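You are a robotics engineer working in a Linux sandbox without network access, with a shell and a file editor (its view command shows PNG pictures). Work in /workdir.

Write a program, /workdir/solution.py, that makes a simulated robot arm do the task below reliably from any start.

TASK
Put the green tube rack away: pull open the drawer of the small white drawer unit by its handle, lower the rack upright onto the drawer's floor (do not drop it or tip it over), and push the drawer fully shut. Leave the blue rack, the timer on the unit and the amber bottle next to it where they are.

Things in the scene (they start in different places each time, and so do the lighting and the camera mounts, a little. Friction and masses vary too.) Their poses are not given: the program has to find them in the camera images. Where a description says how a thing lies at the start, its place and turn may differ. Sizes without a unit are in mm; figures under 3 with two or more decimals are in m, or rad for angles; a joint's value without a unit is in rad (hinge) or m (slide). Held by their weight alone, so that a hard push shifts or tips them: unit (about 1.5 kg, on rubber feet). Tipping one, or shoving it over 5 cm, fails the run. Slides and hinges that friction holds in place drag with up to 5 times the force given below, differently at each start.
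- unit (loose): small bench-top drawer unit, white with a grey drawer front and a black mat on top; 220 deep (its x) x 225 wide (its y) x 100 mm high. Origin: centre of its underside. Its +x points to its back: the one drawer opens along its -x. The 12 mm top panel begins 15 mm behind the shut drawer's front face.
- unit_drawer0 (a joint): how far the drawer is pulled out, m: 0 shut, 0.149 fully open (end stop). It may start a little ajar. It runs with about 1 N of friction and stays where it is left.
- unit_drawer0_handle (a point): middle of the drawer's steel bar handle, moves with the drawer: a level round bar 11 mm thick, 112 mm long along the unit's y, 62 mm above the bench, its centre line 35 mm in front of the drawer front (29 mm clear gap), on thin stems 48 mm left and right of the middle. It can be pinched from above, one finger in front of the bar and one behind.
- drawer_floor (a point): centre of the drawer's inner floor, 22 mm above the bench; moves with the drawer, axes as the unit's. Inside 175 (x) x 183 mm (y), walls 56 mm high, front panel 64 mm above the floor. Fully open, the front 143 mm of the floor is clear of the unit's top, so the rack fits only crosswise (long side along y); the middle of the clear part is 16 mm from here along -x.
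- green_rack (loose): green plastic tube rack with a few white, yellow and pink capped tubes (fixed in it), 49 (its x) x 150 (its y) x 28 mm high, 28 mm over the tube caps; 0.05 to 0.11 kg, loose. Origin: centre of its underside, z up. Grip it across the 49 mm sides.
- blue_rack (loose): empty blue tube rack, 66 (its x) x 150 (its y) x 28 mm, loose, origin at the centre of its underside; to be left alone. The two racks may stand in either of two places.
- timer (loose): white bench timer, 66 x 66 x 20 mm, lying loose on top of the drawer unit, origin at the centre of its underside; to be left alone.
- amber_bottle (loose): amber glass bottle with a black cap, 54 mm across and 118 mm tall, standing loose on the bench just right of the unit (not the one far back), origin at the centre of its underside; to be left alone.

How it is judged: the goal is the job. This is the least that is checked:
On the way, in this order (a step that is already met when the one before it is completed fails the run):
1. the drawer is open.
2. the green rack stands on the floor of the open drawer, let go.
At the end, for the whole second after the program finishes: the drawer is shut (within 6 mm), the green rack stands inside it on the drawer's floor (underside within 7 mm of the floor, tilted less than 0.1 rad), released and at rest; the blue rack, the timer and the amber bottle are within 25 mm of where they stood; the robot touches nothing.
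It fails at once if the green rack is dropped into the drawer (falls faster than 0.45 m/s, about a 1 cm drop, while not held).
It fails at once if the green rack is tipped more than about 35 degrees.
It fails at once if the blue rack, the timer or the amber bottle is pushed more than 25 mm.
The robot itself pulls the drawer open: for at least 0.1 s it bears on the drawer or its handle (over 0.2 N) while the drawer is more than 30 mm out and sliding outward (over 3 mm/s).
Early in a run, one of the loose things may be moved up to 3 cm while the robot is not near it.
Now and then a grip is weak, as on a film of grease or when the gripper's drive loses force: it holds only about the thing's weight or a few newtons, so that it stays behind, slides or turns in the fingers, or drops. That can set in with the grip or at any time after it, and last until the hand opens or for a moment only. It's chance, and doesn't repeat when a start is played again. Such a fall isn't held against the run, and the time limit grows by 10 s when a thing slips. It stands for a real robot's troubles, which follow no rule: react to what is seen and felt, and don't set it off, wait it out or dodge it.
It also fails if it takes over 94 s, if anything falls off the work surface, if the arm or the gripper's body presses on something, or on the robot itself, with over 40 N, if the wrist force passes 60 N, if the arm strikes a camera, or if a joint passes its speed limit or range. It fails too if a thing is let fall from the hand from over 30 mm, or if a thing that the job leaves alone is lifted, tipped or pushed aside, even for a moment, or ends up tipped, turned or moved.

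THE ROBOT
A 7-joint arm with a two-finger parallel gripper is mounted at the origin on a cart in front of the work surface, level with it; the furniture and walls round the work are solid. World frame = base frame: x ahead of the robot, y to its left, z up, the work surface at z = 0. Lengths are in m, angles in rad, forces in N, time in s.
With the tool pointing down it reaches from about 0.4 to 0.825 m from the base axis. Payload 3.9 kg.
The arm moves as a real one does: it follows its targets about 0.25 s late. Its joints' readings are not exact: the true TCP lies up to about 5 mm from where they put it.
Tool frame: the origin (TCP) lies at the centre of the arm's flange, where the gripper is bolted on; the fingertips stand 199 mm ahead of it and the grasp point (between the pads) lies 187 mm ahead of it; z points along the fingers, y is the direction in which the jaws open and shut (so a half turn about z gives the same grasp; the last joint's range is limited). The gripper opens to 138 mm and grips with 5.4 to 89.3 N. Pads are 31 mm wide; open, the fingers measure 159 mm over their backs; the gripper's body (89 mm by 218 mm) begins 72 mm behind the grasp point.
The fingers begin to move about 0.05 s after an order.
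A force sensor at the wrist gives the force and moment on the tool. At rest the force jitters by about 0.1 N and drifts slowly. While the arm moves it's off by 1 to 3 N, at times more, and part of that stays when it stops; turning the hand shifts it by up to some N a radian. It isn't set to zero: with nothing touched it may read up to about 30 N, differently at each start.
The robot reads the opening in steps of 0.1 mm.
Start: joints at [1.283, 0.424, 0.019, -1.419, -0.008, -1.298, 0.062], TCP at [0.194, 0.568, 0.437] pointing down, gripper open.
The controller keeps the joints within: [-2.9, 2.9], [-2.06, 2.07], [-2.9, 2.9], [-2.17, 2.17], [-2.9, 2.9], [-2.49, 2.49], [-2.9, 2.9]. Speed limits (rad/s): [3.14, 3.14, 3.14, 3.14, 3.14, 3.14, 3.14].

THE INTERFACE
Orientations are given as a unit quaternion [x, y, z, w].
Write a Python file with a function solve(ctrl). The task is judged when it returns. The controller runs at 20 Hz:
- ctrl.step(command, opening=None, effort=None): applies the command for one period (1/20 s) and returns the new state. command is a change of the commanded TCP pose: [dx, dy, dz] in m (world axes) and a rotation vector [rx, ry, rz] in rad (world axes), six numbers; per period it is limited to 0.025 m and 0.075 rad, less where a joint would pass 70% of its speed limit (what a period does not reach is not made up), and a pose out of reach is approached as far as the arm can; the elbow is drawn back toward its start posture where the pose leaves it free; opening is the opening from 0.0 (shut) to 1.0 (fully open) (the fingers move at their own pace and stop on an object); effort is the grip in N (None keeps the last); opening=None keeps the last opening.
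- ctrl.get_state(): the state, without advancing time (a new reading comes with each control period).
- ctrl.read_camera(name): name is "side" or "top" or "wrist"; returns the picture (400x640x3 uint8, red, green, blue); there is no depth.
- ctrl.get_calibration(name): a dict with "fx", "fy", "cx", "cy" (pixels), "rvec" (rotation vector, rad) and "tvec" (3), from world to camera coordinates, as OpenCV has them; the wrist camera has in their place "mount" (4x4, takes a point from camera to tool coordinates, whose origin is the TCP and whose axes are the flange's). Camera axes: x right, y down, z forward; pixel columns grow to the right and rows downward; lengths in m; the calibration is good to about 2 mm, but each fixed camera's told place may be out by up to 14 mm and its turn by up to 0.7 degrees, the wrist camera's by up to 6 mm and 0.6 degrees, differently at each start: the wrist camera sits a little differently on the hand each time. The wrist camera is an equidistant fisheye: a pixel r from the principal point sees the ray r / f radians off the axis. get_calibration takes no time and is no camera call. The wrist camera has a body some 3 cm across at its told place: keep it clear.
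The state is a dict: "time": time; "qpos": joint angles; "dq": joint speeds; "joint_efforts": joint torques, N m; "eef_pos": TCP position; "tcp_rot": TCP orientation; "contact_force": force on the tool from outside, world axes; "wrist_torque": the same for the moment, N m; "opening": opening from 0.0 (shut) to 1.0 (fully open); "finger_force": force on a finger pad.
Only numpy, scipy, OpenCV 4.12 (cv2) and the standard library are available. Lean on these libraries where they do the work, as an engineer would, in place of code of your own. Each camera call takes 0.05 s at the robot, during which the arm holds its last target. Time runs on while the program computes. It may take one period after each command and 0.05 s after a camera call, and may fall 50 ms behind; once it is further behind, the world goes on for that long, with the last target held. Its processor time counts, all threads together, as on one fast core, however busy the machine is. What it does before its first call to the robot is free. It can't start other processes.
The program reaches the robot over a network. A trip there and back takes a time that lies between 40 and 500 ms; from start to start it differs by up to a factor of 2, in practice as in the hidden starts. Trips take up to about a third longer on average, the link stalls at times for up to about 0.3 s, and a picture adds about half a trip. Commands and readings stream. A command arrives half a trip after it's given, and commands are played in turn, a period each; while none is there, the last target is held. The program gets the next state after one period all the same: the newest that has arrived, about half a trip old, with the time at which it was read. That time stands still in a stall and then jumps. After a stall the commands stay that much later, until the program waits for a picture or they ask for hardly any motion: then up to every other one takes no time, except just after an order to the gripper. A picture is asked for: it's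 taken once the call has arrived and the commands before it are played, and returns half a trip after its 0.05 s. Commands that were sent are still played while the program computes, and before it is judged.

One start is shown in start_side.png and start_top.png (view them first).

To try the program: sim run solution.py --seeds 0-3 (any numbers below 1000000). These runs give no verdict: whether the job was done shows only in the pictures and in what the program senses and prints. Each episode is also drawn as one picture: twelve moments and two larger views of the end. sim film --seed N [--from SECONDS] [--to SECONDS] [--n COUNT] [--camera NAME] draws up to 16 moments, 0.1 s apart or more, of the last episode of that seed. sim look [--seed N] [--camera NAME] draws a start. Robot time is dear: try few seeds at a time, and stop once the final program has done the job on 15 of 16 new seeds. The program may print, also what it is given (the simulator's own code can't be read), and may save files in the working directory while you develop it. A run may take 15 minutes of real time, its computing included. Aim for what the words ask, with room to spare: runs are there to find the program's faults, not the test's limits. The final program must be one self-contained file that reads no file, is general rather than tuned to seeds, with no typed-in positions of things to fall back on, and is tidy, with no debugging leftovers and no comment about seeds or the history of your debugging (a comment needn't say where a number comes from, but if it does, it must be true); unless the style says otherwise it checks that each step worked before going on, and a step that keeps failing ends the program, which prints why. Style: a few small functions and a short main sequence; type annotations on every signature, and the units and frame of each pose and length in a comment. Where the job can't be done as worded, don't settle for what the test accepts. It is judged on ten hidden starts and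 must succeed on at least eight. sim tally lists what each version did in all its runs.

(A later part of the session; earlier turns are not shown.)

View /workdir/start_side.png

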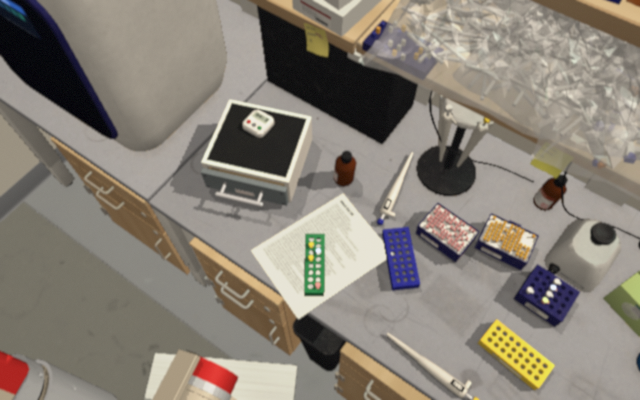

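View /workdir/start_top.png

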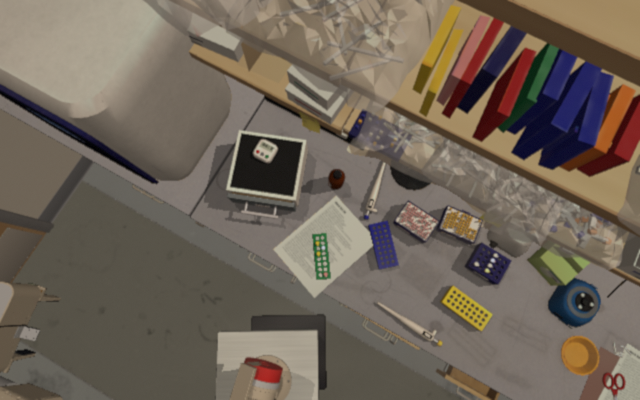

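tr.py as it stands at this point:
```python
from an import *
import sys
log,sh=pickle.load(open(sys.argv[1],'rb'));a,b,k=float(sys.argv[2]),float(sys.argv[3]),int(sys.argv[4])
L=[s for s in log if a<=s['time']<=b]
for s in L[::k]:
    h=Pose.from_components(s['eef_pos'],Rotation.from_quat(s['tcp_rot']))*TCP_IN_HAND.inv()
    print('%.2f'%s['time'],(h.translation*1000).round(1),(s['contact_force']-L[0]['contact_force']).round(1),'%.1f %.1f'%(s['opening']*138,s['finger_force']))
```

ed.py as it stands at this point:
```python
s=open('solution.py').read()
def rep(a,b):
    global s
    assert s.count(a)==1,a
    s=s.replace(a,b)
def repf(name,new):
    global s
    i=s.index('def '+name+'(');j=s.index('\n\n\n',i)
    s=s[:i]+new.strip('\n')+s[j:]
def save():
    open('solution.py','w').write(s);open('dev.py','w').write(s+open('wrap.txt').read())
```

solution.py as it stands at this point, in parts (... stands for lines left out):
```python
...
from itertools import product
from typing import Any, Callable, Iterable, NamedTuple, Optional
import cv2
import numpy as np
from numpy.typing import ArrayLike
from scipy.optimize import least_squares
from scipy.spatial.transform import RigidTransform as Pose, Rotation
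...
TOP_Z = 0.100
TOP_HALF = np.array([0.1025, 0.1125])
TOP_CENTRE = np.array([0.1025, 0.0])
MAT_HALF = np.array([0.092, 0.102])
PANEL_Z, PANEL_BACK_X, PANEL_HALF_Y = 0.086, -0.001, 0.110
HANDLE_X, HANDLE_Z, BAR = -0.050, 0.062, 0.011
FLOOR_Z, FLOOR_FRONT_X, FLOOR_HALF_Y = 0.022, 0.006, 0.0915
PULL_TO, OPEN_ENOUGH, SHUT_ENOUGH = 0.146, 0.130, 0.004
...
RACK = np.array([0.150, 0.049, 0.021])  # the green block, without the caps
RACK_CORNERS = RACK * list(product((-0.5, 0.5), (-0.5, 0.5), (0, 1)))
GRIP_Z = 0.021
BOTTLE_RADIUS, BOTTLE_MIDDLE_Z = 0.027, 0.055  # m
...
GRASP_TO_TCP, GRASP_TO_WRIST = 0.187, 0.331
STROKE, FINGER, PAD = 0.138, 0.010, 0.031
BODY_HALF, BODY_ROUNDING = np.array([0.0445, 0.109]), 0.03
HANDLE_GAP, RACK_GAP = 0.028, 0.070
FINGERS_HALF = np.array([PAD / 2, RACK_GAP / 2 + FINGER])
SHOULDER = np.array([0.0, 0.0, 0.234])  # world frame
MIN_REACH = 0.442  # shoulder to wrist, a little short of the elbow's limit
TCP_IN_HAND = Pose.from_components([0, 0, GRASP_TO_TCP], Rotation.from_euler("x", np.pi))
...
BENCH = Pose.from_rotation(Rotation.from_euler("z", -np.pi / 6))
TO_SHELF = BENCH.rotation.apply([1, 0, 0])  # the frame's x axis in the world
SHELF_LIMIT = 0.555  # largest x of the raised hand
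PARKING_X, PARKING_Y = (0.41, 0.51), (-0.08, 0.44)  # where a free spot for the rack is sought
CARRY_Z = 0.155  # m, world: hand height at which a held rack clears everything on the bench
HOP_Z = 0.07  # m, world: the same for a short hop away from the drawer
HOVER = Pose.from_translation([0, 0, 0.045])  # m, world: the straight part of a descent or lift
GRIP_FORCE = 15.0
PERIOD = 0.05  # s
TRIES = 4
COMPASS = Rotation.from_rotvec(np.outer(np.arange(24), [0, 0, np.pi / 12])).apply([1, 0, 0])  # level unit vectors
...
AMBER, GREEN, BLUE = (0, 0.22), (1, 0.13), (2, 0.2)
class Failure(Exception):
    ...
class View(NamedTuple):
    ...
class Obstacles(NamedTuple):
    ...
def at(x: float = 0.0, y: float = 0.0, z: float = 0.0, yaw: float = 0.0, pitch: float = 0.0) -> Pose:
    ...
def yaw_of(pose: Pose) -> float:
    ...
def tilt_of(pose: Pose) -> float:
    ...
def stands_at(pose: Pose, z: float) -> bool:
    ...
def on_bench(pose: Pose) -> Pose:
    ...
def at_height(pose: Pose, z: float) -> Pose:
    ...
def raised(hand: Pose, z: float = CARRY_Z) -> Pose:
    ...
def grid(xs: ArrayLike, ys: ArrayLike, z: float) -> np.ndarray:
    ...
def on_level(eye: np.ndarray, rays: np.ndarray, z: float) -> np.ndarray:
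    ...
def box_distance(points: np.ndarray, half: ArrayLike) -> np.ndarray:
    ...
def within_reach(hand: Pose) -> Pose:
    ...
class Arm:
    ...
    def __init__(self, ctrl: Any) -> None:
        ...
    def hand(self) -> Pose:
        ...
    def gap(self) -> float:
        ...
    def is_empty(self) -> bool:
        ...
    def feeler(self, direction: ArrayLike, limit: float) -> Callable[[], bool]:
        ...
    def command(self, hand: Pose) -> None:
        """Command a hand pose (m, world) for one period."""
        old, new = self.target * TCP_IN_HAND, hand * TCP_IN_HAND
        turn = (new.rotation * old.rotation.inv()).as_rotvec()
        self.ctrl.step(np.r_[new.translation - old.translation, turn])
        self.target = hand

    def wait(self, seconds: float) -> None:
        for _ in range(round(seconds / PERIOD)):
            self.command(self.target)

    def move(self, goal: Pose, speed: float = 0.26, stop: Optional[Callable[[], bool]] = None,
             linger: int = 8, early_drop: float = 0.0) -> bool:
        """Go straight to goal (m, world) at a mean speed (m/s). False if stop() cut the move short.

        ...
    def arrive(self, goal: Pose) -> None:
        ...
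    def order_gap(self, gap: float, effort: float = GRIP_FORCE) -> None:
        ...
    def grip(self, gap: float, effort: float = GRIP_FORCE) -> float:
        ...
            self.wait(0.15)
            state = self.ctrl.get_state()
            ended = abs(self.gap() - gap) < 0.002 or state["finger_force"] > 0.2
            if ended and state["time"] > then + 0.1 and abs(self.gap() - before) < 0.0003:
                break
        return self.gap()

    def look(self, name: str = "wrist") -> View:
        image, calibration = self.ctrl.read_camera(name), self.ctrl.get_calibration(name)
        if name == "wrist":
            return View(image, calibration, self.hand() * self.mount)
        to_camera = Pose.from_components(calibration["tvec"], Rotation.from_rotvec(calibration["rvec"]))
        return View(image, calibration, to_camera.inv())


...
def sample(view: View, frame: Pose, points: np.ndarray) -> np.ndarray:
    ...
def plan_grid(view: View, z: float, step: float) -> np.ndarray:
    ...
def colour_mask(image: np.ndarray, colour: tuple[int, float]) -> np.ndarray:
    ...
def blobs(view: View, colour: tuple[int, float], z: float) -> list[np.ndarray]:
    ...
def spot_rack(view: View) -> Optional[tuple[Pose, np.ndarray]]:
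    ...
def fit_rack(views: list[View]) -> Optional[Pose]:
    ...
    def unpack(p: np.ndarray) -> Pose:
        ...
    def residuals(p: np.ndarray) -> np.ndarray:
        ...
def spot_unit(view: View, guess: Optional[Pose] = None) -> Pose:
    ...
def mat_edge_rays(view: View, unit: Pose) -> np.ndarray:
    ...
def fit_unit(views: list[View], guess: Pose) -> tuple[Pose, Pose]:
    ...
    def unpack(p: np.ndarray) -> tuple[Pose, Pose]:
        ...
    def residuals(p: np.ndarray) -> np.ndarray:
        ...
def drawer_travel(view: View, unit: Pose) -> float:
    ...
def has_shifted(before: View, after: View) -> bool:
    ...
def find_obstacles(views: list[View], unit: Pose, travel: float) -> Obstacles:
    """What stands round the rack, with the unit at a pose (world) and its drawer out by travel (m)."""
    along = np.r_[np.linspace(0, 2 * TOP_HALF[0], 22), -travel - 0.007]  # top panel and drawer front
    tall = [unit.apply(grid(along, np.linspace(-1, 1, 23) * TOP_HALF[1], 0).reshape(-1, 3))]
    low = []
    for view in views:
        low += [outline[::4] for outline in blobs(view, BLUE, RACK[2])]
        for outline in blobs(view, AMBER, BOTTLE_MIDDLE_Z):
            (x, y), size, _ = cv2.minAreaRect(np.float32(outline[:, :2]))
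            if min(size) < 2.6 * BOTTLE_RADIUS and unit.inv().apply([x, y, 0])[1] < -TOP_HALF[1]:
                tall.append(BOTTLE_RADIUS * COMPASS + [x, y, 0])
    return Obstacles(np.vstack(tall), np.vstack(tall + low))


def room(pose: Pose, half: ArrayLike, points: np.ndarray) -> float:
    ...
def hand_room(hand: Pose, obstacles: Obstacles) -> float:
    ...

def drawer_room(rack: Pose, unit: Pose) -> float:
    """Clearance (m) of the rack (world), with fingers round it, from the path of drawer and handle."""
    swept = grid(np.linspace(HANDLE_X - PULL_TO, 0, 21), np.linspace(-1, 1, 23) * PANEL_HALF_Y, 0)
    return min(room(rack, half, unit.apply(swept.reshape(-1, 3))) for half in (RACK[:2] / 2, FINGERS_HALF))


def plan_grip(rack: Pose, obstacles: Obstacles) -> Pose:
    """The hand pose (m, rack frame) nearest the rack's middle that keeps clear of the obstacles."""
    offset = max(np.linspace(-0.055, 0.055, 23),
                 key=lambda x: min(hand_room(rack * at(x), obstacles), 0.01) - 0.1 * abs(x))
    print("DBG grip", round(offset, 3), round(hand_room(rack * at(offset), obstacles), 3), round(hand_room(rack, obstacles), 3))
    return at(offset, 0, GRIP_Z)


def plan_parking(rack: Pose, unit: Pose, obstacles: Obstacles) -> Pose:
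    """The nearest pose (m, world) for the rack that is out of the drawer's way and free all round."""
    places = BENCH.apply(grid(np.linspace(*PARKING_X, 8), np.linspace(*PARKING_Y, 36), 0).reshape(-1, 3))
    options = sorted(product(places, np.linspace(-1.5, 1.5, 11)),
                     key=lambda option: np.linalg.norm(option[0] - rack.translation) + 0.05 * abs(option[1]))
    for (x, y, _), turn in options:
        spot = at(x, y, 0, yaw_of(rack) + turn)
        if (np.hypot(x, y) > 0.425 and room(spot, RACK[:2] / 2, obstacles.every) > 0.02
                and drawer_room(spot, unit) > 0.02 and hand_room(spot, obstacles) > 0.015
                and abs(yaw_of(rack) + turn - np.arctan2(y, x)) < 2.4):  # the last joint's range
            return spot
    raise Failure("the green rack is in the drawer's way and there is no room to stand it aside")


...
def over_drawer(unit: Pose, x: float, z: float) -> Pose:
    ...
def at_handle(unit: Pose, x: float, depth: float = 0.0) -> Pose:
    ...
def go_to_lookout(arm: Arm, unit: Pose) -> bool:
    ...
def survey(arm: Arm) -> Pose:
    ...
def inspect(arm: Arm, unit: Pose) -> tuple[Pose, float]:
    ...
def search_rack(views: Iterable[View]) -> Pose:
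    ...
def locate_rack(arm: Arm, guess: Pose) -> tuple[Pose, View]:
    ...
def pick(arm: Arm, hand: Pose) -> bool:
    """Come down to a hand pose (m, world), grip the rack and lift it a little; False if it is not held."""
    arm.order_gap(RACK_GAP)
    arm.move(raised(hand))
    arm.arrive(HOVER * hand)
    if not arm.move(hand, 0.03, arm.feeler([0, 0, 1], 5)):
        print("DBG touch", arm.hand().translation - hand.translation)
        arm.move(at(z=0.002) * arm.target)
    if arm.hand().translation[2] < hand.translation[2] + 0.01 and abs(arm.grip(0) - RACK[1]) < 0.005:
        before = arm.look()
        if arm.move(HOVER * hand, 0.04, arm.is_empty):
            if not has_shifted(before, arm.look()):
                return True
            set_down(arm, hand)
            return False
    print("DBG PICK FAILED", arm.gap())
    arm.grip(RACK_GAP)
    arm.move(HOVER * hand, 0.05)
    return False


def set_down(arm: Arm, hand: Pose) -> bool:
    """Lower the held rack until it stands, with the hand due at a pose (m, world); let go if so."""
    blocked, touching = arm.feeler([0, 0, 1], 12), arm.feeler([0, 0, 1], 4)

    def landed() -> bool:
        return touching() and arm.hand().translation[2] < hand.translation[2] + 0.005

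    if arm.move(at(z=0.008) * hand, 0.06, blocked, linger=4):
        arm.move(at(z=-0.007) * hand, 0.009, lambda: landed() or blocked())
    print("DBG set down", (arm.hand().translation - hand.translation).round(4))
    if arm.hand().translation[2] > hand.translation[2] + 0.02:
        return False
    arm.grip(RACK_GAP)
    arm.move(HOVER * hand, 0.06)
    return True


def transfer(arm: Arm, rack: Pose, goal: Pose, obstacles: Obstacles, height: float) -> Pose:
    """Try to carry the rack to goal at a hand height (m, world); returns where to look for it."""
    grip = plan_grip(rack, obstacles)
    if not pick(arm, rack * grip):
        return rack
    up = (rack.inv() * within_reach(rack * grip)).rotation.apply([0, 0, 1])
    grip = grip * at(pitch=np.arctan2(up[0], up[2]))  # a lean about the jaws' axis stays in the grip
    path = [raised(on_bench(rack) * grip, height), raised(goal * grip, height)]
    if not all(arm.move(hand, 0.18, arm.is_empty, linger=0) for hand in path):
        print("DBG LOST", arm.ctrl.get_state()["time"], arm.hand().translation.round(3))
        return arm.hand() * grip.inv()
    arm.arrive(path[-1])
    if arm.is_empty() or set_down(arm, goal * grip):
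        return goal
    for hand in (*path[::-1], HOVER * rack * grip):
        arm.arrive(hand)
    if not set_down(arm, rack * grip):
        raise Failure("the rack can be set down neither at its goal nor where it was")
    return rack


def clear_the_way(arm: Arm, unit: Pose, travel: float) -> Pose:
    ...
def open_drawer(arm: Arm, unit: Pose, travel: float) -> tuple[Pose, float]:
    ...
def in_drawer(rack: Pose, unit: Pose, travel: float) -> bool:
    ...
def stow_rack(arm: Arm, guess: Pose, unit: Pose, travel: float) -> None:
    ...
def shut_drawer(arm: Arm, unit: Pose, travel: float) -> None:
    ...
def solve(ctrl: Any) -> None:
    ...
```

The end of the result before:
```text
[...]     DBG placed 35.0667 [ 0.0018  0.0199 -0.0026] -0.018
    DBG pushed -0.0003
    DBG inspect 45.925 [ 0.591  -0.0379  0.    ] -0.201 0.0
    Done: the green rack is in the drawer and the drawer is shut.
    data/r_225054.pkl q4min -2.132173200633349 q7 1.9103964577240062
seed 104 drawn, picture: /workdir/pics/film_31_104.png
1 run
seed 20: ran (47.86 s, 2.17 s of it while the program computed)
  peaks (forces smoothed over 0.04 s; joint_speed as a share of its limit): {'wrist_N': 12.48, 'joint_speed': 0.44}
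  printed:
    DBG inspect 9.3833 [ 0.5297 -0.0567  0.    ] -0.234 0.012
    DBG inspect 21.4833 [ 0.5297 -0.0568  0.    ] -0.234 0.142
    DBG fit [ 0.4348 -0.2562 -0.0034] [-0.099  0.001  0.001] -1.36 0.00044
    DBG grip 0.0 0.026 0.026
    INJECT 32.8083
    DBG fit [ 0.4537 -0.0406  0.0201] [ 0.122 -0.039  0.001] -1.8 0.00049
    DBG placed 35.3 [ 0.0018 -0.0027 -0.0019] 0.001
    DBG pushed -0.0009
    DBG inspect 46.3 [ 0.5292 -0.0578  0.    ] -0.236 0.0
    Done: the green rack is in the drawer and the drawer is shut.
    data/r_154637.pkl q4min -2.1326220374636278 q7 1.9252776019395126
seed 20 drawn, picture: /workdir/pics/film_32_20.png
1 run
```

```bash
cd /workdir; python3 tr.py data/r_154637.pkl 32.7 33.6 2; (cat dev.py inj.txt; echo "DROP=0.19") > drop.py; sed -i 's/^TRIES = 4/TRIES = 2/' drop.py; sim run drop.py --seeds 104 | grep -e PICK -e placed; python3 tr.py data/r_225054.pkl 38.5 44 2; cp $(sim film --seed 104 --from 38.5 --to 43.5 --n 12 --camera wrist | awk '{print $2}') m.png
```

View /workdir/m.png

```text
32.72 [455.3 -92.1 158.7] [0. 0. 0.] 47.9 15.0
32.81 [457.  -73.9 158.7] [ 0.8 -1.1 -0.1] 47.9 15.0
32.92 [458.  -57.9 158.7] [ 0.8  0.2 -0.1] 47.9 15.0
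33.02 [458.6 -48.6 158.7] [ 0.9 -1.4  1.6] 49.1 0.0
33.12 [458.6 -43.9 158.2] [ 0.4 -1.1  1.5] 50.8 0.0
33.22 [457.  -41.7 157.1] [ 0.3 -1.4  1.4] 51.1 0.0
33.31 [456.2 -40.9 156.4] [ 0.5 -1.4  1.4] 50.0 0.0
33.42 [455.6 -40.5 155.9] [ 0.8 -1.6  1.3] 28.0 0.0
33.52 [455.3 -40.3 155.7] [ 0.6 -1.9  1.2] 5.3 0.0
    DBG placed 36.7583 [ 0.0218 -0.035   0.0291] 0.007
    DBG PICK FAILED 0.016472132577409506
    DBG placed 47.175 [ 0.0272 -0.0574  0.0284] 0.03
38.53 [478.  -27.6 120.6] [0. 0. 0.] 70.0 0.0
38.62 [478.  -27.8 117.3] [-0.4 -0.4  0.5] 70.0 0.0
38.73 [478.1 -27.8 115.5] [-0.6 -0.2  0.7] 70.0 0.0
38.83 [478.2 -27.9 114.9] [-0.2  0.1  0.7] 70.0 0.0
38.93 [478.2 -28.  114.6] [-0.5 -0.2  0.4] 70.0 0.0
39.03 [478.3 -28.1 114.5] [-0.4  0.1  0.4] 70.0 0.0
39.12 [478.3 -28.2 114.5] [-0.5  0.1  0.4] 70.0 0.0
39.23 [478.4 -28.3 114.3] [-0.4  0.   0.4] 70.0 0.0
39.33 [478.8 -28.3 113.7] [-0.5  0.1  0.5] 70.0 0.0
39.43 [478.3 -28.1 111.9] [-0.9 -0.5  1. ] 70.0 0.0
39.52 [478.1 -28.1 109.7] [-0.  -0.6  0.8] 70.0 0.0
39.63 [478.1 -28.  106.4] [0.2 0.4 0.3] 70.0 0.0
39.73 [477.6 -27.7 103.3] [-1.9  1.   5.5] 70.0 2.1
39.83 [475.7 -27.6  99.1] [-2.8  2.   4. ] 70.0 2.1
39.93 [475.7 -27.6  94.5] [-2.9  1.4  4.6] 70.0 2.3
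40.02 [476.1 -27.7  90.2] [-3.4  1.5  5.2] 70.0 2.5
40.13 [476.1 -27.8  85.1] [-3.8  1.2  5.2] 70.0 2.5
40.23 [476.4 -27.8  80.8] [-4.2  0.5  4.9] 70.0 2.6
40.33 [476.8 -27.9  77.2] [-3.8  0.8  5.2] 70.0 2.8
40.43 [477.1 -28.   74.2] [-4.7  0.6  5.2] 70.0 2.9
40.53 [477.2 -28.   71.9] [-5.2  0.8  5.1] 70.0 2.9
40.63 [477.4 -28.   70.5] [-4.8  1.   5.1] 70.0 2.9
40.73 [477.6 -28.   69.8] [-4.7  0.9  5.3] 70.0 3.0
40.83 [477.8 -28.1  69.5] [-4.9  0.9  5.4] 70.0 3.0
40.93 [477.9 -28.1  69.4] [-4.8  1.1  5.6] 70.0 3.0
41.03 [477.2 -28.3  69.3] [-7.5  1.   6.1] 59.0 3.4
41.13 [484.9 -27.8  68.8] [ 6.7 -0.3  2.8] 33.9 1.5
41.23 [479.9 -30.   69.8] [-0.3  2.  10. ] 17.7 17.4
41.33 [478.9 -29.1  70. ] [-1.  -0.9  7.3] 17.6 14.2
41.43 [479.2 -28.6  70.2] [-1.   0.3  8.2] 16.5 15.1
41.53 [479.1 -28.5  70.2] [-0.9 -0.1  7.8] 16.5 14.6
41.63 [479.1 -28.5  70.3] [-1.1 -0.1  7.9] 16.5 14.6
41.73 [479.1 -28.5  70.3] [-1.1 -0.1  7.7] 16.5 14.6
41.83 [482.7 -27.3  69.6] [ 6.8 -0.1  2.4] 27.5 1.0
41.93 [480.5 -26.6  68.5] [0.9 0.  2. ] 52.6 0.7
42.03 [482.1 -27.2  69.1] [ 6.8 -1.3  0.2] 67.7 3.7
42.08 [479.8 -27.6  68.4] [ 1.  -0.2 -0.9] 69.2 2.1
42.23 [479.6 -27.8  68.7] [ 3.8 -0.6  0.9] 69.9 2.6
42.33 [479.6 -27.7  68.9] [ 5.  -0.7  1.2] 69.9 3.0
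42.43 [479.1 -27.9  69. ] [ 4.6 -0.7  1.1] 69.9 2.9
42.52 [478.8 -27.9  69.1] [ 5.  -0.8  1.3] 69.9 3.0
42.63 [478.4 -27.9  69. ] [ 5.2 -1.1  1. ] 69.9 3.1
42.73 [477.9 -28.   69.1] [ 5.3 -0.7  1.8] 69.9 3.0
42.83 [476.7 -28.3  69.4] [ 5.6 -0.5  1.4] 69.9 3.1
42.93 [474.9 -28.9  70.8] [ 4.3 -0.4 -0.9] 69.9 2.7
43.03 [476.  -29.3  77. ] [ 5.2 -0.6  0.1] 69.9 2.8
43.12 [478.5 -30.   84.1] [ 7.2 -1.6  0. ] 69.9 3.4
43.23 [477.9 -31.3  91.7] [ 6.1 -1.1 -3.9] 69.9 2.5
43.33 [473.  -32.2  98.1] [-0.5 -2.4  0.5] 70.0 0.0
43.42 [474.  -31.7 103.9] [-0.2 -0.8  0.3] 70.0 0.0
43.53 [475.8 -30.3 109.3] [ 0.3 -1.   0.9] 70.0 0.0
43.63 [476.4 -29.4 112.9] [ 0.  -0.9 -0.8] 70.0 0.0
43.73 [476.9 -28.9 118.4] [-1.   0.3 -0.1] 70.0 0.0
43.83 [477.3 -28.8 126.5] [ 0.  -0.5 -0.2] 70.0 0.0
43.93 [477.7 -28.8 136. ] [-0.5  1.4 -0.2] 70.0 0.0
```

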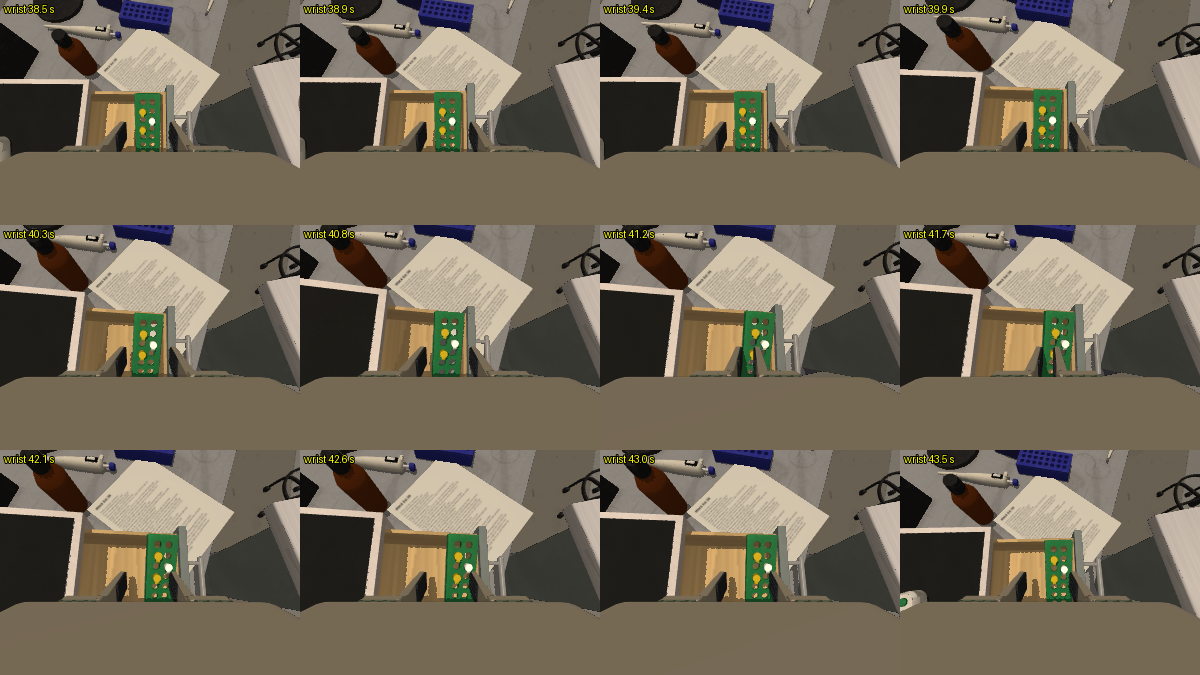

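```bash
cd /workdir; python3 - <<'E'
from ed import *
rep('-travel - 0.007]','-travel, -travel - 0.015]')
repf('plan_grip','''
def plan_grip(rack: Pose, obstacles: Obstacles) -> Pose:
    """The hand pose (m, rack frame) nearest the middle of the rack (world) that keeps clear of obstacles."""
    def merit(offset: tuple[float, float]) -> float:
        body, fingers = hand_room(rack * at(*offset), obstacles)
        return min(body, 0.01) + 2 * min(fingers, 0.008) - 0.1 * abs(offset[0]) - 1.1 * abs(offset[1])

    grip = at(*max(product(np.linspace(-0.055, 0.055, 23), (-0.005, 0, 0.005)), key=merit), GRIP_Z)
    print("DBG grip", grip.translation, np.round(hand_room(rack * grip, obstacles), 3), np.round(hand_room(rack, obstacles), 3))
    if room(rack * grip, FINGERS_HALF, obstacles.every if stands_at(rack, 0) else obstacles.tall) < -0.003:
        raise Failure("there is no room for the fingers beside the green rack")
    return grip
''')
repf('hand_room','''
def hand_room(hand: Pose, obstacles: Obstacles) -> tuple[float, float]:
    """Clearances (m) of the gripper's body and its open fingers, down at the bench at a pose (world)."""
    body = room(hand, BODY_HALF - BODY_ROUNDING, obstacles.tall) - BODY_ROUNDING
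    return body, room(hand, FINGERS_HALF, obstacles.every)
''')
rep('hand_room(spot, obstacles) > 0.015','min(hand_room(spot, obstacles)) > 0.015')
rep('''    grip = grip * at(pitch=np.arctan2(up[0], up[2]))  # a lean about the jaws' axis stays in the grip
''','''    # The jaws have centred the rack; a lean about their axis stays in the grip.
    grip = at(grip.translation[0], 0, GRIP_Z, pitch=np.arctan2(up[0], up[2]))
''')
rep('arm.feeler([0, 0, 1], 5)','arm.feeler([0, 0, 1], 4)')
rep('''    def wait(self, seconds: float) -> None:
''','''    def wait(self, seconds: float) -> None:
        """Hold the commanded pose."""
''')
rep('''"wrist") -> View:
''','''"wrist") -> View:
        """Take a picture; for the wrist camera the arm should be at rest."""
''')
save()
E
cp solution.py traced.py; sed -i '/"DBG/d' solution.py; cat solution.py; awk 'length>115' solution.py; sim run dev.py --seeds 21,29,39,95 | grep -v -e mount -e iou -e drawn
```

```text
"""Put the green tube rack away in the drawer unit.

Lengths are in m, angles in rad, forces in N. A pose takes points from its own frame to the world
(base) frame unless a comment says otherwise. Frames:
  bench the world frame turned so that x runs from the bench's front edge to its shelf
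  unit  on the bench under the middle of the top panel's front edge; x to the unit's back, z up
  rack  centre of the rack's underside; x along its long side, z up
  hand  the grasp point; x to the wrist camera's side, y along the jaws' travel, z to the flange
"""
from itertools import product
from typing import Any, Callable, Iterable, NamedTuple, Optional

import cv2
import numpy as np
from numpy.typing import ArrayLike
from scipy.optimize import least_squares
from scipy.spatial.transform import RigidTransform as Pose, Rotation

# Drawer unit: m, unit frame, drawer shut.
TOP_Z = 0.100
TOP_HALF = np.array([0.1025, 0.1125])
TOP_CENTRE = np.array([0.1025, 0.0])
MAT_HALF = np.array([0.092, 0.102])
PANEL_Z, PANEL_BACK_X, PANEL_HALF_Y = 0.086, -0.001, 0.110
HANDLE_X, HANDLE_Z, BAR = -0.050, 0.062, 0.011
FLOOR_Z, FLOOR_FRONT_X, FLOOR_HALF_Y = 0.022, 0.006, 0.0915
PULL_TO, OPEN_ENOUGH, SHUT_ENOUGH = 0.146, 0.130, 0.004

# Rack: m, rack frame.
RACK = np.array([0.150, 0.049, 0.021])  # the green block, without the caps
RACK_CORNERS = RACK * list(product((-0.5, 0.5), (-0.5, 0.5), (0, 1)))
GRIP_Z = 0.021

BOTTLE_RADIUS, BOTTLE_MIDDLE_Z = 0.027, 0.055  # m

# Robot: m; the hand's measures are in the hand frame.
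GRASP_TO_TCP, GRASP_TO_WRIST = 0.187, 0.331
STROKE, FINGER, PAD = 0.138, 0.010, 0.031
BODY_HALF, BODY_ROUNDING = np.array([0.0445, 0.109]), 0.03
HANDLE_GAP, RACK_GAP = 0.028, 0.070
FINGERS_HALF = np.array([PAD / 2, RACK_GAP / 2 + FINGER])
SHOULDER = np.array([0.0, 0.0, 0.234])  # world frame
MIN_REACH = 0.442  # shoulder to wrist, a little short of the elbow's limit
TCP_IN_HAND = Pose.from_components([0, 0, GRASP_TO_TCP], Rotation.from_euler("x", np.pi))

# Workspace limits: m, bench frame.
BENCH = Pose.from_rotation(Rotation.from_euler("z", -np.pi / 6))
TO_SHELF = BENCH.rotation.apply([1, 0, 0])  # the frame's x axis in the world
SHELF_LIMIT = 0.555  # largest x of the raised hand
PARKING_X, PARKING_Y = (0.41, 0.51), (-0.08, 0.44)  # where a free spot for the rack is sought

CARRY_Z = 0.155  # m, world: hand height at which a held rack clears everything on the bench
HOP_Z = 0.07  # m, world: the same for a short hop away from the drawer
HOVER = Pose.from_translation([0, 0, 0.045])  # m, world: the straight part of a descent or lift
GRIP_FORCE = 15.0
PERIOD = 0.05  # s
TRIES = 4
COMPASS = Rotation.from_rotvec(np.outer(np.arange(24), [0, 0, np.pi / 12])).apply([1, 0, 0])  # level unit vectors

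# Colours: the leading channel of (red, green, blue) and the share by which it leads the others.
AMBER, GREEN, BLUE = (0, 0.22), (1, 0.13), (2, 0.2)


class Failure(Exception):
    """A step of the job could not be done."""


class View(NamedTuple):
    """A picture and the pose (m, world) of the camera that took it."""
    image: np.ndarray
    calibration: dict
    camera: Pose


class Obstacles(NamedTuple):
    """Points (m, world) of the things that reach up to the gripper's body, and of every thing."""
    tall: np.ndarray
    every: np.ndarray


# ---------------------------------------------------------------- geometry

def at(x: float = 0.0, y: float = 0.0, z: float = 0.0, yaw: float = 0.0, pitch: float = 0.0) -> Pose:
    """A pose (m, rad) in the frame of whatever it is multiplied onto."""
    return Pose.from_components([x, y, z], Rotation.from_euler("ZY", [yaw, pitch]))


def yaw_of(pose: Pose) -> float:
    """Heading (rad) of a pose's x axis in its parent frame."""
    x_axis = pose.rotation.apply([1, 0, 0])
    return float(np.arctan2(x_axis[1], x_axis[0]))


def tilt_of(pose: Pose) -> float:
    """Angle (rad) between a pose's z axis and its parent frame's."""
    return float(np.arccos(min(pose.rotation.apply([0, 0, 1])[2], 1)))


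def stands_at(pose: Pose, z: float) -> bool:
    """Whether a measured pose (world) is level and at height z (m), as closely as can be seen."""
    return abs(pose.translation[2] - z) < 0.01 and tilt_of(pose) < 0.2


def on_bench(pose: Pose) -> Pose:
    """The level pose on the bench under a pose (m, world)."""
    return at(*pose.translation[:2], 0, yaw_of(pose))


def at_height(pose: Pose, z: float) -> Pose:
    """The pose moved straight up or down to z (m, world)."""
    return at(z=z - pose.translation[2]) * pose


def raised(hand: Pose, z: float = CARRY_Z) -> Pose:
    """The hand pose lifted to z (m, world), drawn back as far as the wrist needs to clear the shelf."""
    excess = max(hand.translation @ TO_SHELF - SHELF_LIMIT, 0)
    return at(*(-excess * TO_SHELF)) * at_height(hand, z)


def grid(xs: ArrayLike, ys: ArrayLike, z: float) -> np.ndarray:
    """Level points (m, any frame); x runs along the columns and y along the rows."""
    return np.stack(np.broadcast_arrays(*np.meshgrid(xs, ys), z), axis=-1)


def on_level(eye: np.ndarray, rays: np.ndarray, z: float) -> np.ndarray:
    """Where rays from eye meet the level z (m, all in one frame)."""
    return eye + rays * (z - eye[2]) / rays[:, 2:]


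def box_distance(points: np.ndarray, half: ArrayLike) -> np.ndarray:
    """Signed distance (m), in plan, of points from a rectangle centred in their frame."""
    excess = np.abs(points[:, :2]) - half
    return np.linalg.norm(np.maximum(excess, 0), axis=1) + np.minimum(excess.max(axis=1), 0)


def within_reach(hand: Pose) -> Pose:
    """Lean the hand (world) about its grasp point where the wrist would come too near the base."""
    x, y, _ = hand.translation
    axis = np.array([-y, x, 0]) / np.hypot(x, y)
    for _ in range(5):
        short = MIN_REACH - np.linalg.norm(hand.apply([0, 0, GRASP_TO_WRIST]) - SHOULDER)
        if short <= 0:
            break
        lean = Rotation.from_rotvec(axis * short / GRASP_TO_WRIST)
        hand = Pose.from_components(hand.translation, lean * hand.rotation)
    return hand


# ---------------------------------------------------------------- robot

class Arm:
    """Smooth, guarded moves of the hand frame, the gripper and the cameras."""

    def __init__(self, ctrl: Any) -> None:
        self.ctrl = ctrl
        self.target = self.hand()  # commanded hand pose, world
        self.mount = TCP_IN_HAND * Pose.from_matrix(ctrl.get_calibration("wrist")["mount"])  # hand frame

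    def hand(self) -> Pose:
        """Measured hand pose (m, world)."""
        state = self.ctrl.get_state()
        tcp = Pose.from_components(state["eef_pos"], Rotation.from_quat(state["tcp_rot"]))
        return tcp * TCP_IN_HAND.inv()

    def gap(self) -> float:
        """Measured distance (m) between the pads."""
        return self.ctrl.get_state()["opening"] * STROKE

    def is_empty(self) -> bool:
        """Whether the pads are too close together to be holding the rack."""
        return self.gap() < RACK[1] - 0.008

    def feeler(self, direction: ArrayLike, limit: float) -> Callable[[], bool]:
        """A test for the force along a direction (world) having grown by limit (N) since now."""
        zero = np.array(self.ctrl.get_state()["contact_force"])
        return lambda: (self.ctrl.get_state()["contact_force"] - zero) @ direction > limit

    def command(self, hand: Pose) -> None:
        """Command a hand pose (m, world) for one period."""
        old, new = self.target * TCP_IN_HAND, hand * TCP_IN_HAND
        turn = (new.rotation * old.rotation.inv()).as_rotvec()
        self.ctrl.step(np.r_[new.translation - old.translation, turn])
        self.target = hand

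    def wait(self, seconds: float) -> None:
        """Hold the commanded pose."""
        for _ in range(round(seconds / PERIOD)):
            self.command(self.target)

    def move(self, goal: Pose, speed: float = 0.26, stop: Optional[Callable[[], bool]] = None,
             linger: int = 8, early_drop: float = 0.0) -> bool:
        """Go straight to goal (m, world) at a mean speed (m/s). False if stop() cut the move short.

        stop() is watched for linger more periods at the end, while the arm catches up.
        early_drop (m) is a part of the move's descent that is made mostly at its beginning.
        """
        start = self.target
        shift = goal.translation - start.translation
        turn = (goal.rotation * start.rotation.inv()).as_rotvec()
        swing = np.angle(complex(*goal.translation[:2]) / complex(*start.translation[:2]))
        length = np.linalg.norm(shift)
        seconds = max(length / speed, np.sqrt(length / 0.13), 0.1,  # a brisk start would make the hand swerve
                      np.linalg.norm(turn) / 0.85, abs(turn[2] - swing) / 1.1)
        shares = 0.5 - 0.5 * np.cos(np.linspace(0, np.pi, round(seconds / PERIOD) + 1)[1:])
        for share in np.r_[shares, np.ones(linger if stop else 0)]:
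            place = start.translation + share * shift - [0, 0, early_drop * (np.sqrt(share) - share)]
            attitude = Rotation.from_rotvec(share * turn) * start.rotation
            self.command(within_reach(Pose.from_components(place, attitude)))
            if stop and stop():
                lead = self.target.translation - self.hand().translation
                periods = int(np.linalg.norm(lead) / 0.02) + 1
                for _ in range(periods):
                    self.command(at(*(-lead / periods)) * self.target)
                return False
        return True

    def arrive(self, goal: Pose) -> None:
        """Come to rest at goal (m, world) in free space, making up any shortfall."""
        for _ in range(TRIES):
            if not self.move(goal, stop=self.feeler([0, 0, 1], 15), linger=12):
                raise Failure("the hand has run into something")
            for _ in range(10):
                if np.linalg.norm(self.hand().translation - goal.translation) < 0.003:
                    return
                self.wait(PERIOD)
            self.target = self.hand()
        raise Failure(f"the hand does not reach {goal.translation.round(3)}")

    def order_gap(self, gap: float, effort: float = GRIP_FORCE) -> None:
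        """Set the pads going toward a gap (m) with an effort (N)."""
        self.ctrl.step(np.zeros(6), gap / STROKE, effort)

    def grip(self, gap: float, effort: float = GRIP_FORCE) -> float:
        """Drive the pads toward a gap (m) with an effort (N); returns the gap they stop at."""
        self.order_gap(gap, effort)
        self.wait(0.3)
        for _ in range(10):
            before, then = self.gap(), self.ctrl.get_state()["time"]
            self.wait(0.15)
            state = self.ctrl.get_state()
            ended = abs(self.gap() - gap) < 0.002 or state["finger_force"] > 0.2
            if ended and state["time"] > then + 0.1 and abs(self.gap() - before) < 0.0003:
                break
        return self.gap()

    def look(self, name: str = "wrist") -> View:
        """Take a picture; for the wrist camera the arm should be at rest."""
        image, calibration = self.ctrl.read_camera(name), self.ctrl.get_calibration(name)
        if name == "wrist":
            return View(image, calibration, self.hand() * self.mount)
        to_camera = Pose.from_components(calibration["tvec"], Rotation.from_rotvec(calibration["rvec"]))
        return View(image, calibration, to_camera.inv())


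# ---------------------------------------------------------------- vision

def sample(view: View, frame: Pose, points: np.ndarray) -> np.ndarray:
    """The colours seen at a 2-D array of points (m, in frame); black outside the picture."""
    x, y, z = (view.camera.inv() * frame).apply(points.reshape(-1, 3)).T
    lens, radius = view.calibration, np.hypot(x, y) + 1e-12
    scale = np.arctan2(radius, z) / radius if "mount" in lens else 1 / z
    pixels = np.c_[lens["fx"] * x * scale + lens["cx"], lens["fy"] * y * scale + lens["cy"]]
    return cv2.remap(view.image, np.float32(pixels.reshape(*points.shape[:2], 2)), None, cv2.INTER_LINEAR)


def plan_grid(view: View, z: float, step: float) -> np.ndarray:
    """Points (m, world) at height z: round the wrist camera, or over the arm's working area."""
    if "mount" in view.calibration:
        span = np.arange(-0.25, 0.25, step)
        return grid(view.camera.translation[0] + span, view.camera.translation[1] + span, z)
    return grid(np.arange(0.1, 1.0, step), np.arange(-0.75, 0.5, step), z)


def colour_mask(image: np.ndarray, colour: tuple[int, float]) -> np.ndarray:
    """255 where the picture has the colour once the light's tint is taken out, else 0."""
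    channel, share = colour
    some = image[::8, ::8].reshape(-1, 3) + 1.0
    some = some[some.min(axis=1) >= np.median(some.min(axis=1))]
    tint = np.clip(np.median(some / some.mean(axis=1, keepdims=True), axis=0), 0.9, 1.1)
    planes = list(cv2.split(image / np.float32(tint)))
    own = planes.pop(channel)
    return np.uint8(255) * (own - np.maximum(*planes) > share * (own + 20))


def blobs(view: View, colour: tuple[int, float], z: float) -> list[np.ndarray]:
    """Outlines (m, world) of the sizeable patches of a colour, taken to lie at height z."""
    step = 0.001 if "mount" in view.calibration else 0.002
    points = plan_grid(view, z, step)
    mask = np.uint8(sample(view._replace(image=colour_mask(view.image, colour)), at(), points) > 127)
    mask = cv2.morphologyEx(cv2.medianBlur(mask, 3), cv2.MORPH_CLOSE, np.ones((5, 5), np.uint8))
    contours, _ = cv2.findContours(mask, cv2.RETR_EXTERNAL, cv2.CHAIN_APPROX_NONE)
    return [points[c[:, 0, 1], c[:, 0, 0]] for c in contours if cv2.contourArea(c) * step ** 2 > 6e-4]


def spot_rack(view: View) -> Optional[tuple[Pose, np.ndarray]]:
    """Rough pose and outline (m, world) of the green patch most like the rack in size, if any."""
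    best, least = None, 0.08
    for outline in blobs(view, GREEN, RACK[2]):
        (x, y), size, degrees = cv2.minAreaRect(np.float32(outline[:, :2]))
        misfit = np.abs(np.sort(size)[::-1] - RACK[:2]).max()
        if misfit < least:
            yaw = np.radians(degrees) + (np.pi / 2 if size[0] < size[1] else 0)
            lowest = np.arctan2(y, x) - 2.2  # keeps the last joint in range and the turn to the drawer short
            best, least = (at(x, y, 0, lowest + (yaw - lowest) % np.pi), outline), misfit
    return best


def fit_rack(views: list[View]) -> Optional[Pose]:
    """Full pose (m, world) of the rack, if a box of its size explains its outline in all views."""
    spotted = [spot_rack(view) for view in views]
    if None in spotted:
        return None
    rough = spotted[-1][0]
    directions = rough.rotation.apply(COMPASS).T
    extents = [(outline @ directions).max(axis=0) + 0.0006 for _, outline in spotted]  # masks lose their rim

    def unpack(p: np.ndarray) -> Pose:
        return rough * Pose.from_components(p[:3], Rotation.from_rotvec(p[3:]))

    def residuals(p: np.ndarray) -> np.ndarray:
        parts = [p[3:5] * [0.015, 0.004]]
< truncated lines 322-450 >
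...n rack")
    return grip


def plan_parking(rack: Pose, unit: Pose, obstacles: Obstacles) -> Pose:
    """The nearest pose (m, world) for the rack that is out of the drawer's way and free all round."""
    places = BENCH.apply(grid(np.linspace(*PARKING_X, 8), np.linspace(*PARKING_Y, 36), 0).reshape(-1, 3))
    options = sorted(product(places, np.linspace(-1.5, 1.5, 11)),
                     key=lambda option: np.linalg.norm(option[0] - rack.translation) + 0.05 * abs(option[1]))
    for (x, y, _), turn in options:
        spot = at(x, y, 0, yaw_of(rack) + turn)
        if (np.hypot(x, y) > 0.425 and room(spot, RACK[:2] / 2, obstacles.every) > 0.02
                and drawer_room(spot, unit) > 0.02 and min(hand_room(spot, obstacles)) > 0.015
                and abs(yaw_of(rack) + turn - np.arctan2(y, x)) < 2.4):  # the last joint's range
            return spot
    raise Failure("the green rack is in the drawer's way and there is no room to stand it aside")


# ---------------------------------------------------------------- steps

def over_drawer(unit: Pose, x: float, z: float) -> Pose:
    """Hand pose (world) at a point (m, unit frame) with the jaws opening along the drawer's run."""
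    return unit * at(x, 0, z, -np.pi / 2)


def at_handle(unit: Pose, x: float, depth: float = 0.0) -> Pose:
    """Hand pose (world) level with the handle at x (m, unit frame), then depth (m) further down.

    Fingers that sink along the bar as they move the drawer press the unit onto the bench by their
    friction. Fingers that rise lighten it, and a stiff drawer then drags it along.
    """
    return within_reach(over_drawer(unit, x, HANDLE_Z)) * at(z=-depth)


def go_to_lookout(arm: Arm, unit: Pose) -> bool:
    """Bring the wrist camera over the front edge of the unit (m, world); False if it is there already."""
    lookout = raised(over_drawer(unit, -0.01, 0) * at(-0.06), 0.24)
    if np.linalg.norm(arm.target.translation - lookout.translation) < 0.012:
        return False
    arm.arrive(lookout)
    return True


def survey(arm: Arm) -> Pose:
    """Find the unit (m, world) and correct the wrist camera's mount from two views of it."""
    unit = spot_unit(arm.look("top"))
    for _ in range(TRIES):
        arm.arrive(raised(unit, 0.22))
        first = arm.look()
        go_to_lookout(arm, spot_unit(first, unit))
        unit, error = fit_unit([first, arm.look()], unit)
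        if np.linalg.norm(error.translation[:2]) < 0.01:  # more means that the unit has moved meanwhile
            arm.mount = arm.mount * error
            return unit
    raise Failure("the views of the drawer unit do not agree")


def inspect(arm: Arm, unit: Pose) -> tuple[Pose, float]:
    """Look down on the drawer: the unit's pose (m, world) and the drawer's travel (m)."""
    go_to_lookout(arm, unit)
    for _ in range(TRIES):
        view = arm.look()
        unit, _ = fit_unit([view], unit)
        if not go_to_lookout(arm, unit):
            return unit, drawer_travel(view, unit)
    raise Failure("the drawer unit is not seen in the same place twice")


def search_rack(views: Iterable[View]) -> Pose:
    """Rough pose (m, world) of the rack from the first of the views that shows it."""
    for view in views:
        if spotted := spot_rack(view):
            return spotted[0]
    raise Failure("the green rack is not to be seen")


def locate_rack(arm: Arm, guess: Pose) -> tuple[Pose, View]:
    """Measure the rack's pose (m, world) from above a guess; also returns that view."""
    if arm.target.translation[2] < CARRY_Z:
        arm.move(raised(arm.target))
    arm.order_gap(STROKE)
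    for _ in range(TRIES):
        above = raised(on_bench(guess) * at(-0.07), 0.2)
        arm.arrive(above)
        view = arm.look()
        rack = fit_rack([view])
        if rack is not None and not (stands_at(rack, 0) or stands_at(rack, FLOOR_Z)):  # make sure in stereo
            arm.arrive(above * at(y=-np.copysign(0.06, above.rotation.apply([0, 1, 0]) @ TO_SHELF)))
            stereo = fit_rack([arm.look(), view])
            rack = rack if stereo is None else stereo
        if rack is None:
            guess = search_rack(map(arm.look, ("wrist", "top", "side")))
        elif tilt_of(rack) > 0.6:
            raise Failure("the green rack has tipped over")
        else:
            return on_bench(rack * at(z=RACK[2] / 2)) if rack.translation[2] < 0.01 else rack, view
    raise Failure("the pose of the green rack cannot be made out")


def pick(arm: Arm, hand: Pose) -> bool:
    """Come down to a hand pose (m, world), grip the rack and lift it a little; False if it is not held."""
    arm.order_gap(RACK_GAP)
    arm.move(raised(hand))
    arm.arrive(HOVER * hand)
    if not arm.move(hand, 0.03, arm.feeler([0, 0, 1], 4)):
        arm.move(at(z=0.002) * arm.target)
    if arm.hand().translation[2] < hand.translation[2] + 0.01 and abs(arm.grip(0) - RACK[1]) < 0.005:
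        before = arm.look()
        if arm.move(HOVER * hand, 0.04, arm.is_empty):
            if not has_shifted(before, arm.look()):
                return True
            set_down(arm, hand)
            return False
    arm.grip(RACK_GAP)
    arm.move(HOVER * hand, 0.05)
    return False


def set_down(arm: Arm, hand: Pose) -> bool:
    """Lower the held rack until it stands, with the hand due at a pose (m, world); let go if so."""
    blocked, touching = arm.feeler([0, 0, 1], 12), arm.feeler([0, 0, 1], 4)

    def landed() -> bool:
        return touching() and arm.hand().translation[2] < hand.translation[2] + 0.005

    if arm.move(at(z=0.008) * hand, 0.06, blocked, linger=4):
        arm.move(at(z=-0.007) * hand, 0.009, lambda: landed() or blocked())
    if arm.hand().translation[2] > hand.translation[2] + 0.02:
        return False
    arm.grip(RACK_GAP)
    arm.move(HOVER * hand, 0.06)
    return True


def transfer(arm: Arm, rack: Pose, goal: Pose, obstacles: Obstacles, height: float) -> Pose:
    """Try to carry the rack to goal at a hand height (m, world); returns where to look for it."""
    grip = plan_grip(rack, obstacles)
    if not pick(arm, rack * grip):
        return rack
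    up = (rack.inv() * within_reach(rack * grip)).rotation.apply([0, 0, 1])
    # The jaws have centred the rack; a lean about their axis stays in the grip.
    grip = at(grip.translation[0], 0, GRIP_Z, pitch=np.arctan2(up[0], up[2]))
    path = [raised(on_bench(rack) * grip, height), raised(goal * grip, height)]
    if not all(arm.move(hand, 0.18, arm.is_empty, linger=0) for hand in path):
        return arm.hand() * grip.inv()
    arm.arrive(path[-1])
    if arm.is_empty() or set_down(arm, goal * grip):
        return goal
    for hand in (*path[::-1], HOVER * rack * grip):
        arm.arrive(hand)
    if not set_down(arm, rack * grip):
        raise Failure("the rack can be set down neither at its goal nor where it was")
    return rack


def clear_the_way(arm: Arm, unit: Pose, travel: float) -> Pose:
    """Stand the rack aside if the drawer would run into it; returns its rough pose (m, world)."""
    top = arm.look("top")
    top = top._replace(camera=at(*(unit.translation - spot_unit(top, unit).translation)) * top.camera)
    rack = search_rack([top])
    if drawer_room(rack, unit) > 0.015:
        return rack
    for _ in range(TRIES):
        rack, view = locate_rack(arm, rack)
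        if drawer_room(rack, unit) > 0.006:
            return rack
        obstacles = find_obstacles([top, view], unit, travel)
        spot = plan_parking(rack, unit, obstacles)
        is_near = np.linalg.norm(spot.translation - rack.translation) < 0.12
        rack = transfer(arm, rack, spot, obstacles, HOP_Z if is_near else CARRY_Z)
    raise Failure("the green rack could not be moved out of the drawer's way")


def open_drawer(arm: Arm, unit: Pose, travel: float) -> tuple[Pose, float]:
    """Pull the drawer open by its handle; returns the unit's new pose (m, world) and the travel (m)."""
    for _ in range(TRIES):
        handle = at_handle(unit, HANDLE_X - travel)
        arm.order_gap(HANDLE_GAP)
        arm.arrive(handle * at(z=0.065))
        if arm.move(handle, 0.06, arm.feeler([0, 0, 1], 8)) and abs(arm.grip(0) - BAR) < 0.004:
            arm.order_gap(BAR + 0.002, 30)  # this play lets the fingers slide down the bar
            arm.wait(0.3)
            end_stop = arm.feeler(unit.rotation.apply([1, 0, 0]), 12)
            depth = 0.1 * max(PULL_TO - travel, 0)
            arm.move(at_handle(unit, HANDLE_X - PULL_TO, depth), 0.042, end_stop, early_drop=depth)
        arm.grip(HANDLE_GAP - 0.005)
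        arm.move(arm.target * at(z=0.075), 0.08)
        unit, travel = inspect(arm, unit)
        if travel > OPEN_ENOUGH:
            return unit, travel
    raise Failure("the drawer does not open")


def in_drawer(rack: Pose, unit: Pose, travel: float) -> bool:
    """Whether the rack (world) stands on the floor of the drawer, which is out by travel (m)."""
    x, y, _ = (unit.inv() * rack).apply(RACK_CORNERS).T
    return stands_at(rack, FLOOR_Z) and x.min() > -travel - 0.005 and np.abs(y).max() < FLOOR_HALF_Y + 0.005


def stow_rack(arm: Arm, guess: Pose, unit: Pose, travel: float) -> None:
    """Stand the rack, last seen at guess (m, world), crosswise in the drawer, out by travel (m)."""
    goal = over_drawer(unit, (FLOOR_FRONT_X - travel) / 2 - 0.007, FLOOR_Z)  # more room at the top panel
    rack, view = locate_rack(arm, guess)
    for _ in range(TRIES):
        guess = transfer(arm, rack, goal, find_obstacles([view], unit, travel), CARRY_Z)
        rack, view = locate_rack(arm, guess)
        if in_drawer(rack, unit, travel):
            return
    raise Failure("the green rack could not be brought into the drawer")


def shut_drawer(arm: Arm, unit: Pose, travel: float) -> None:
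    """Push the drawer, out by travel (m), shut with the closed fingers against its handle."""
    shut_x = HANDLE_X - BAR / 2 - FINGER  # m, unit frame: the hand touching the shut drawer's handle
    arm.order_gap(0)
    for _ in range(TRIES):
        start = at_handle(unit, shut_x - travel - 0.016)
        arm.arrive(start * at(z=0.06))
        if arm.move(start, 0.07, arm.feeler([0, 0, 1], 8)):
            outward = unit.rotation.apply([-1, 0, 0])
            jammed, home = arm.feeler(outward, 14), arm.feeler(outward, 8)
            if arm.move(at_handle(unit, shut_x - 0.007, 0.09 * travel), 0.055, jammed, linger=0):
                arm.move(at_handle(unit, shut_x + 0.004, 0.09 * travel + 0.002), 0.008, home)
            arm.move(at(*(0.015 * outward)) * arm.target, 0.05)
        arm.move(raised(arm.target))
        unit, travel = inspect(arm, unit)
        if travel < SHUT_ENOUGH:
            return
    raise Failure("the drawer does not shut")


def solve(ctrl: Any) -> None:
    arm = Arm(ctrl)
    try:
        unit, travel = inspect(arm, survey(arm))
        rack = clear_the_way(arm, unit, travel)
        unit, travel = open_drawer(arm, unit, travel)
        stow_rack(arm, rack, unit, travel)
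        shut_drawer(arm, unit, travel)
        print("Done: the green rack is in the drawer and the drawer is shut.")
    except Failure as failure:
        print(f"Stopped: {failure}.")
seed 21: ran (54.58 s, 2.14 s of it while the program computed)
  peaks (forces smoothed over 0.04 s; joint_speed as a share of its limit): {'wrist_N': 17.93, 'joint_speed': 0.57}
  printed:
    DBG inspect 9.2833 [0.6032 0.0047 0.    ] -0.172 0.019
    DBG way 9.8667 [ 0.405 -0.332  0.   ] 0.208
    DBG inspect 21.325 [0.6032 0.0038 0.    ] -0.171 0.1435
    DBG fit [ 4.141e-01 -3.328e-01 -3.000e-04] [-0.123  0.025  0.001] 0.19 0.00054
    DBG grip [0.    0.    0.021] [0.033 0.046] [0.033 0.046]
    DBG set down [-0.0014 -0.0001 -0.0004]
    DBG fit [0.5283 0.0158 0.0223] [ 0.054 -0.041  0.008] -1.74 0.00053
    DBG placed 42.5417 [ 0.001  -0.0001  0.0003] 0.011
    DBG pushed -0.0024
    DBG inspect 53.0333 [0.604  0.0045 0.    ] -0.172 0.0
    Done: the green rack is in the drawer and the drawer is shut.
    data/r_195081.pkl q4min -2.1310992693684314 q7 1.9468113398560134
seed 29: ran (53.25 s, 2.11 s of it while the program computed)
  peaks (forces smoothed over 0.04 s; joint_speed as a share of its limit): {'wrist_N': 12.14, 'joint_speed': 0.43}
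  printed:
    DBG inspect 8.7333 [0.5359 0.051  0.    ] -0.234 0.01
    DBG way 9.2083 [ 0.286 -0.312  0.   ] 0.222
    DBG inspect 20.7 [0.5353 0.0507 0.    ] -0.228 0.1415
    DBG fit [ 0.2835 -0.3147 -0.0007] [ 0.059 -0.048  0.003] -1.55 0.00052
    DBG grip [0.    0.    0.021] [0.241 0.122] [0.241 0.122]
    DBG set down [-0.0015 -0.0001 -0.0008]
    DBG fit [0.4613 0.0679 0.0191] [-0.048  0.001 -0.003] -1.79 0.00053
    DBG placed 41.0167 [-0.0001 -0.0012 -0.0029] 0.002
    DBG pushed -0.0001
    DBG inspect 51.7417 [0.5357 0.0499 0.    ] -0.225 0.0
    Done: the green rack is in the drawer and the drawer is shut.
    data/r_202510.pkl q4min -2.1330629914414976 q7 2.1477131190452456
seed 39: ran (54.86 s, 2.19 s of it while the program computed)
  peaks (forces smoothed over 0.04 s; joint_speed as a share of its limit): {'wrist_N': 14.09, 'joint_speed': 0.54}
  printed:
    DBG inspect 9.05 [0.5353 0.056  0.    ] -0.231 0.0105
    DBG way 9.575 [ 0.533 -0.185  0.   ] 0.091
    DBG inspect 21.1167 [0.5349 0.0567 0.    ] -0.23 0.142
    DBG fit [ 0.5342 -0.1836 -0.0023] [-0.095 -0.057  0.002] 0.15 0.00046
    DBG grip [0.    0.    0.021] [0.01 0.06] [0.01 0.06]
    DBG set down [-0.0014 -0.     -0.0078]
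    DBG fit [0.459  0.072  0.0205] [-0.134  0.028  0.003] -1.8 0.00052
    DBG placed 43.0083 [ 0.0024 -0.0025 -0.0015] 0.001
    DBG pushed -0.0026
    DBG inspect 53.3667 [0.5355 0.0563 0.    ] -0.231 0.0
    Done: the green rack is in the drawer and the drawer is shut.
    data/r_222661.pkl q4min -2.1306853856793513 q7 2.159877533709812
seed 95: ran (70.84 s, 2.42 s of it while the program computed)
  peaks (forces smoothed over 0.04 s; joint_speed as a share of its limit): {'wrist_N': 17.99, 'joint_speed': 0.43}
  printed:
    DBG inspect 9.3 [0.6403 0.0096 0.    ] -0.197 0.002
    DBG way 9.875 [ 0.51  -0.113  0.   ] -0.021
    DBG fit [ 0.5125 -0.115  -0.0023] [-0.018  0.04   0.017] -1.57 0.00049
    DBG park [ 0.471 -0.176  0.   ] -1.55
    DBG grip [0.04  0.    0.021] [0.013 0.06 ] [-0.02   0.044]
    DBG set down [-0.0015  0.     -0.0006]
    DBG fit [ 0.4725 -0.1749 -0.0028] [ 0.101 -0.033  0.004] -1.57 0.00054
    DBG inspect 39.35 [0.6407 0.0089 0.    ] -0.197 0.1425
    DBG fit [ 0.4715 -0.1754 -0.0028] [ 0.058 -0.01  -0.004] -1.56 0.00038
    DBG grip [0.    0.    0.021] [0.057 0.086] [0.057 0.086]
    DBG set down [-0.0015  0.0001 -0.0003]
    DBG fit [0.5664 0.0232 0.0192] [-0.076 -0.009  0.005] -1.77 0.00055
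    DBG placed 58.5333 [ 0.0005 -0.0004 -0.0028] 0.005
    DBG pushed 0.0001
    DBG inspect 69.3 [0.6415 0.0097 0.    ] -0.196 0.0
    Done: the green rack is in the drawer and the drawer is shut.
    data/r_184294.pkl q4min -2.1067647080317227 q7 1.9825273805904502
4 run
```

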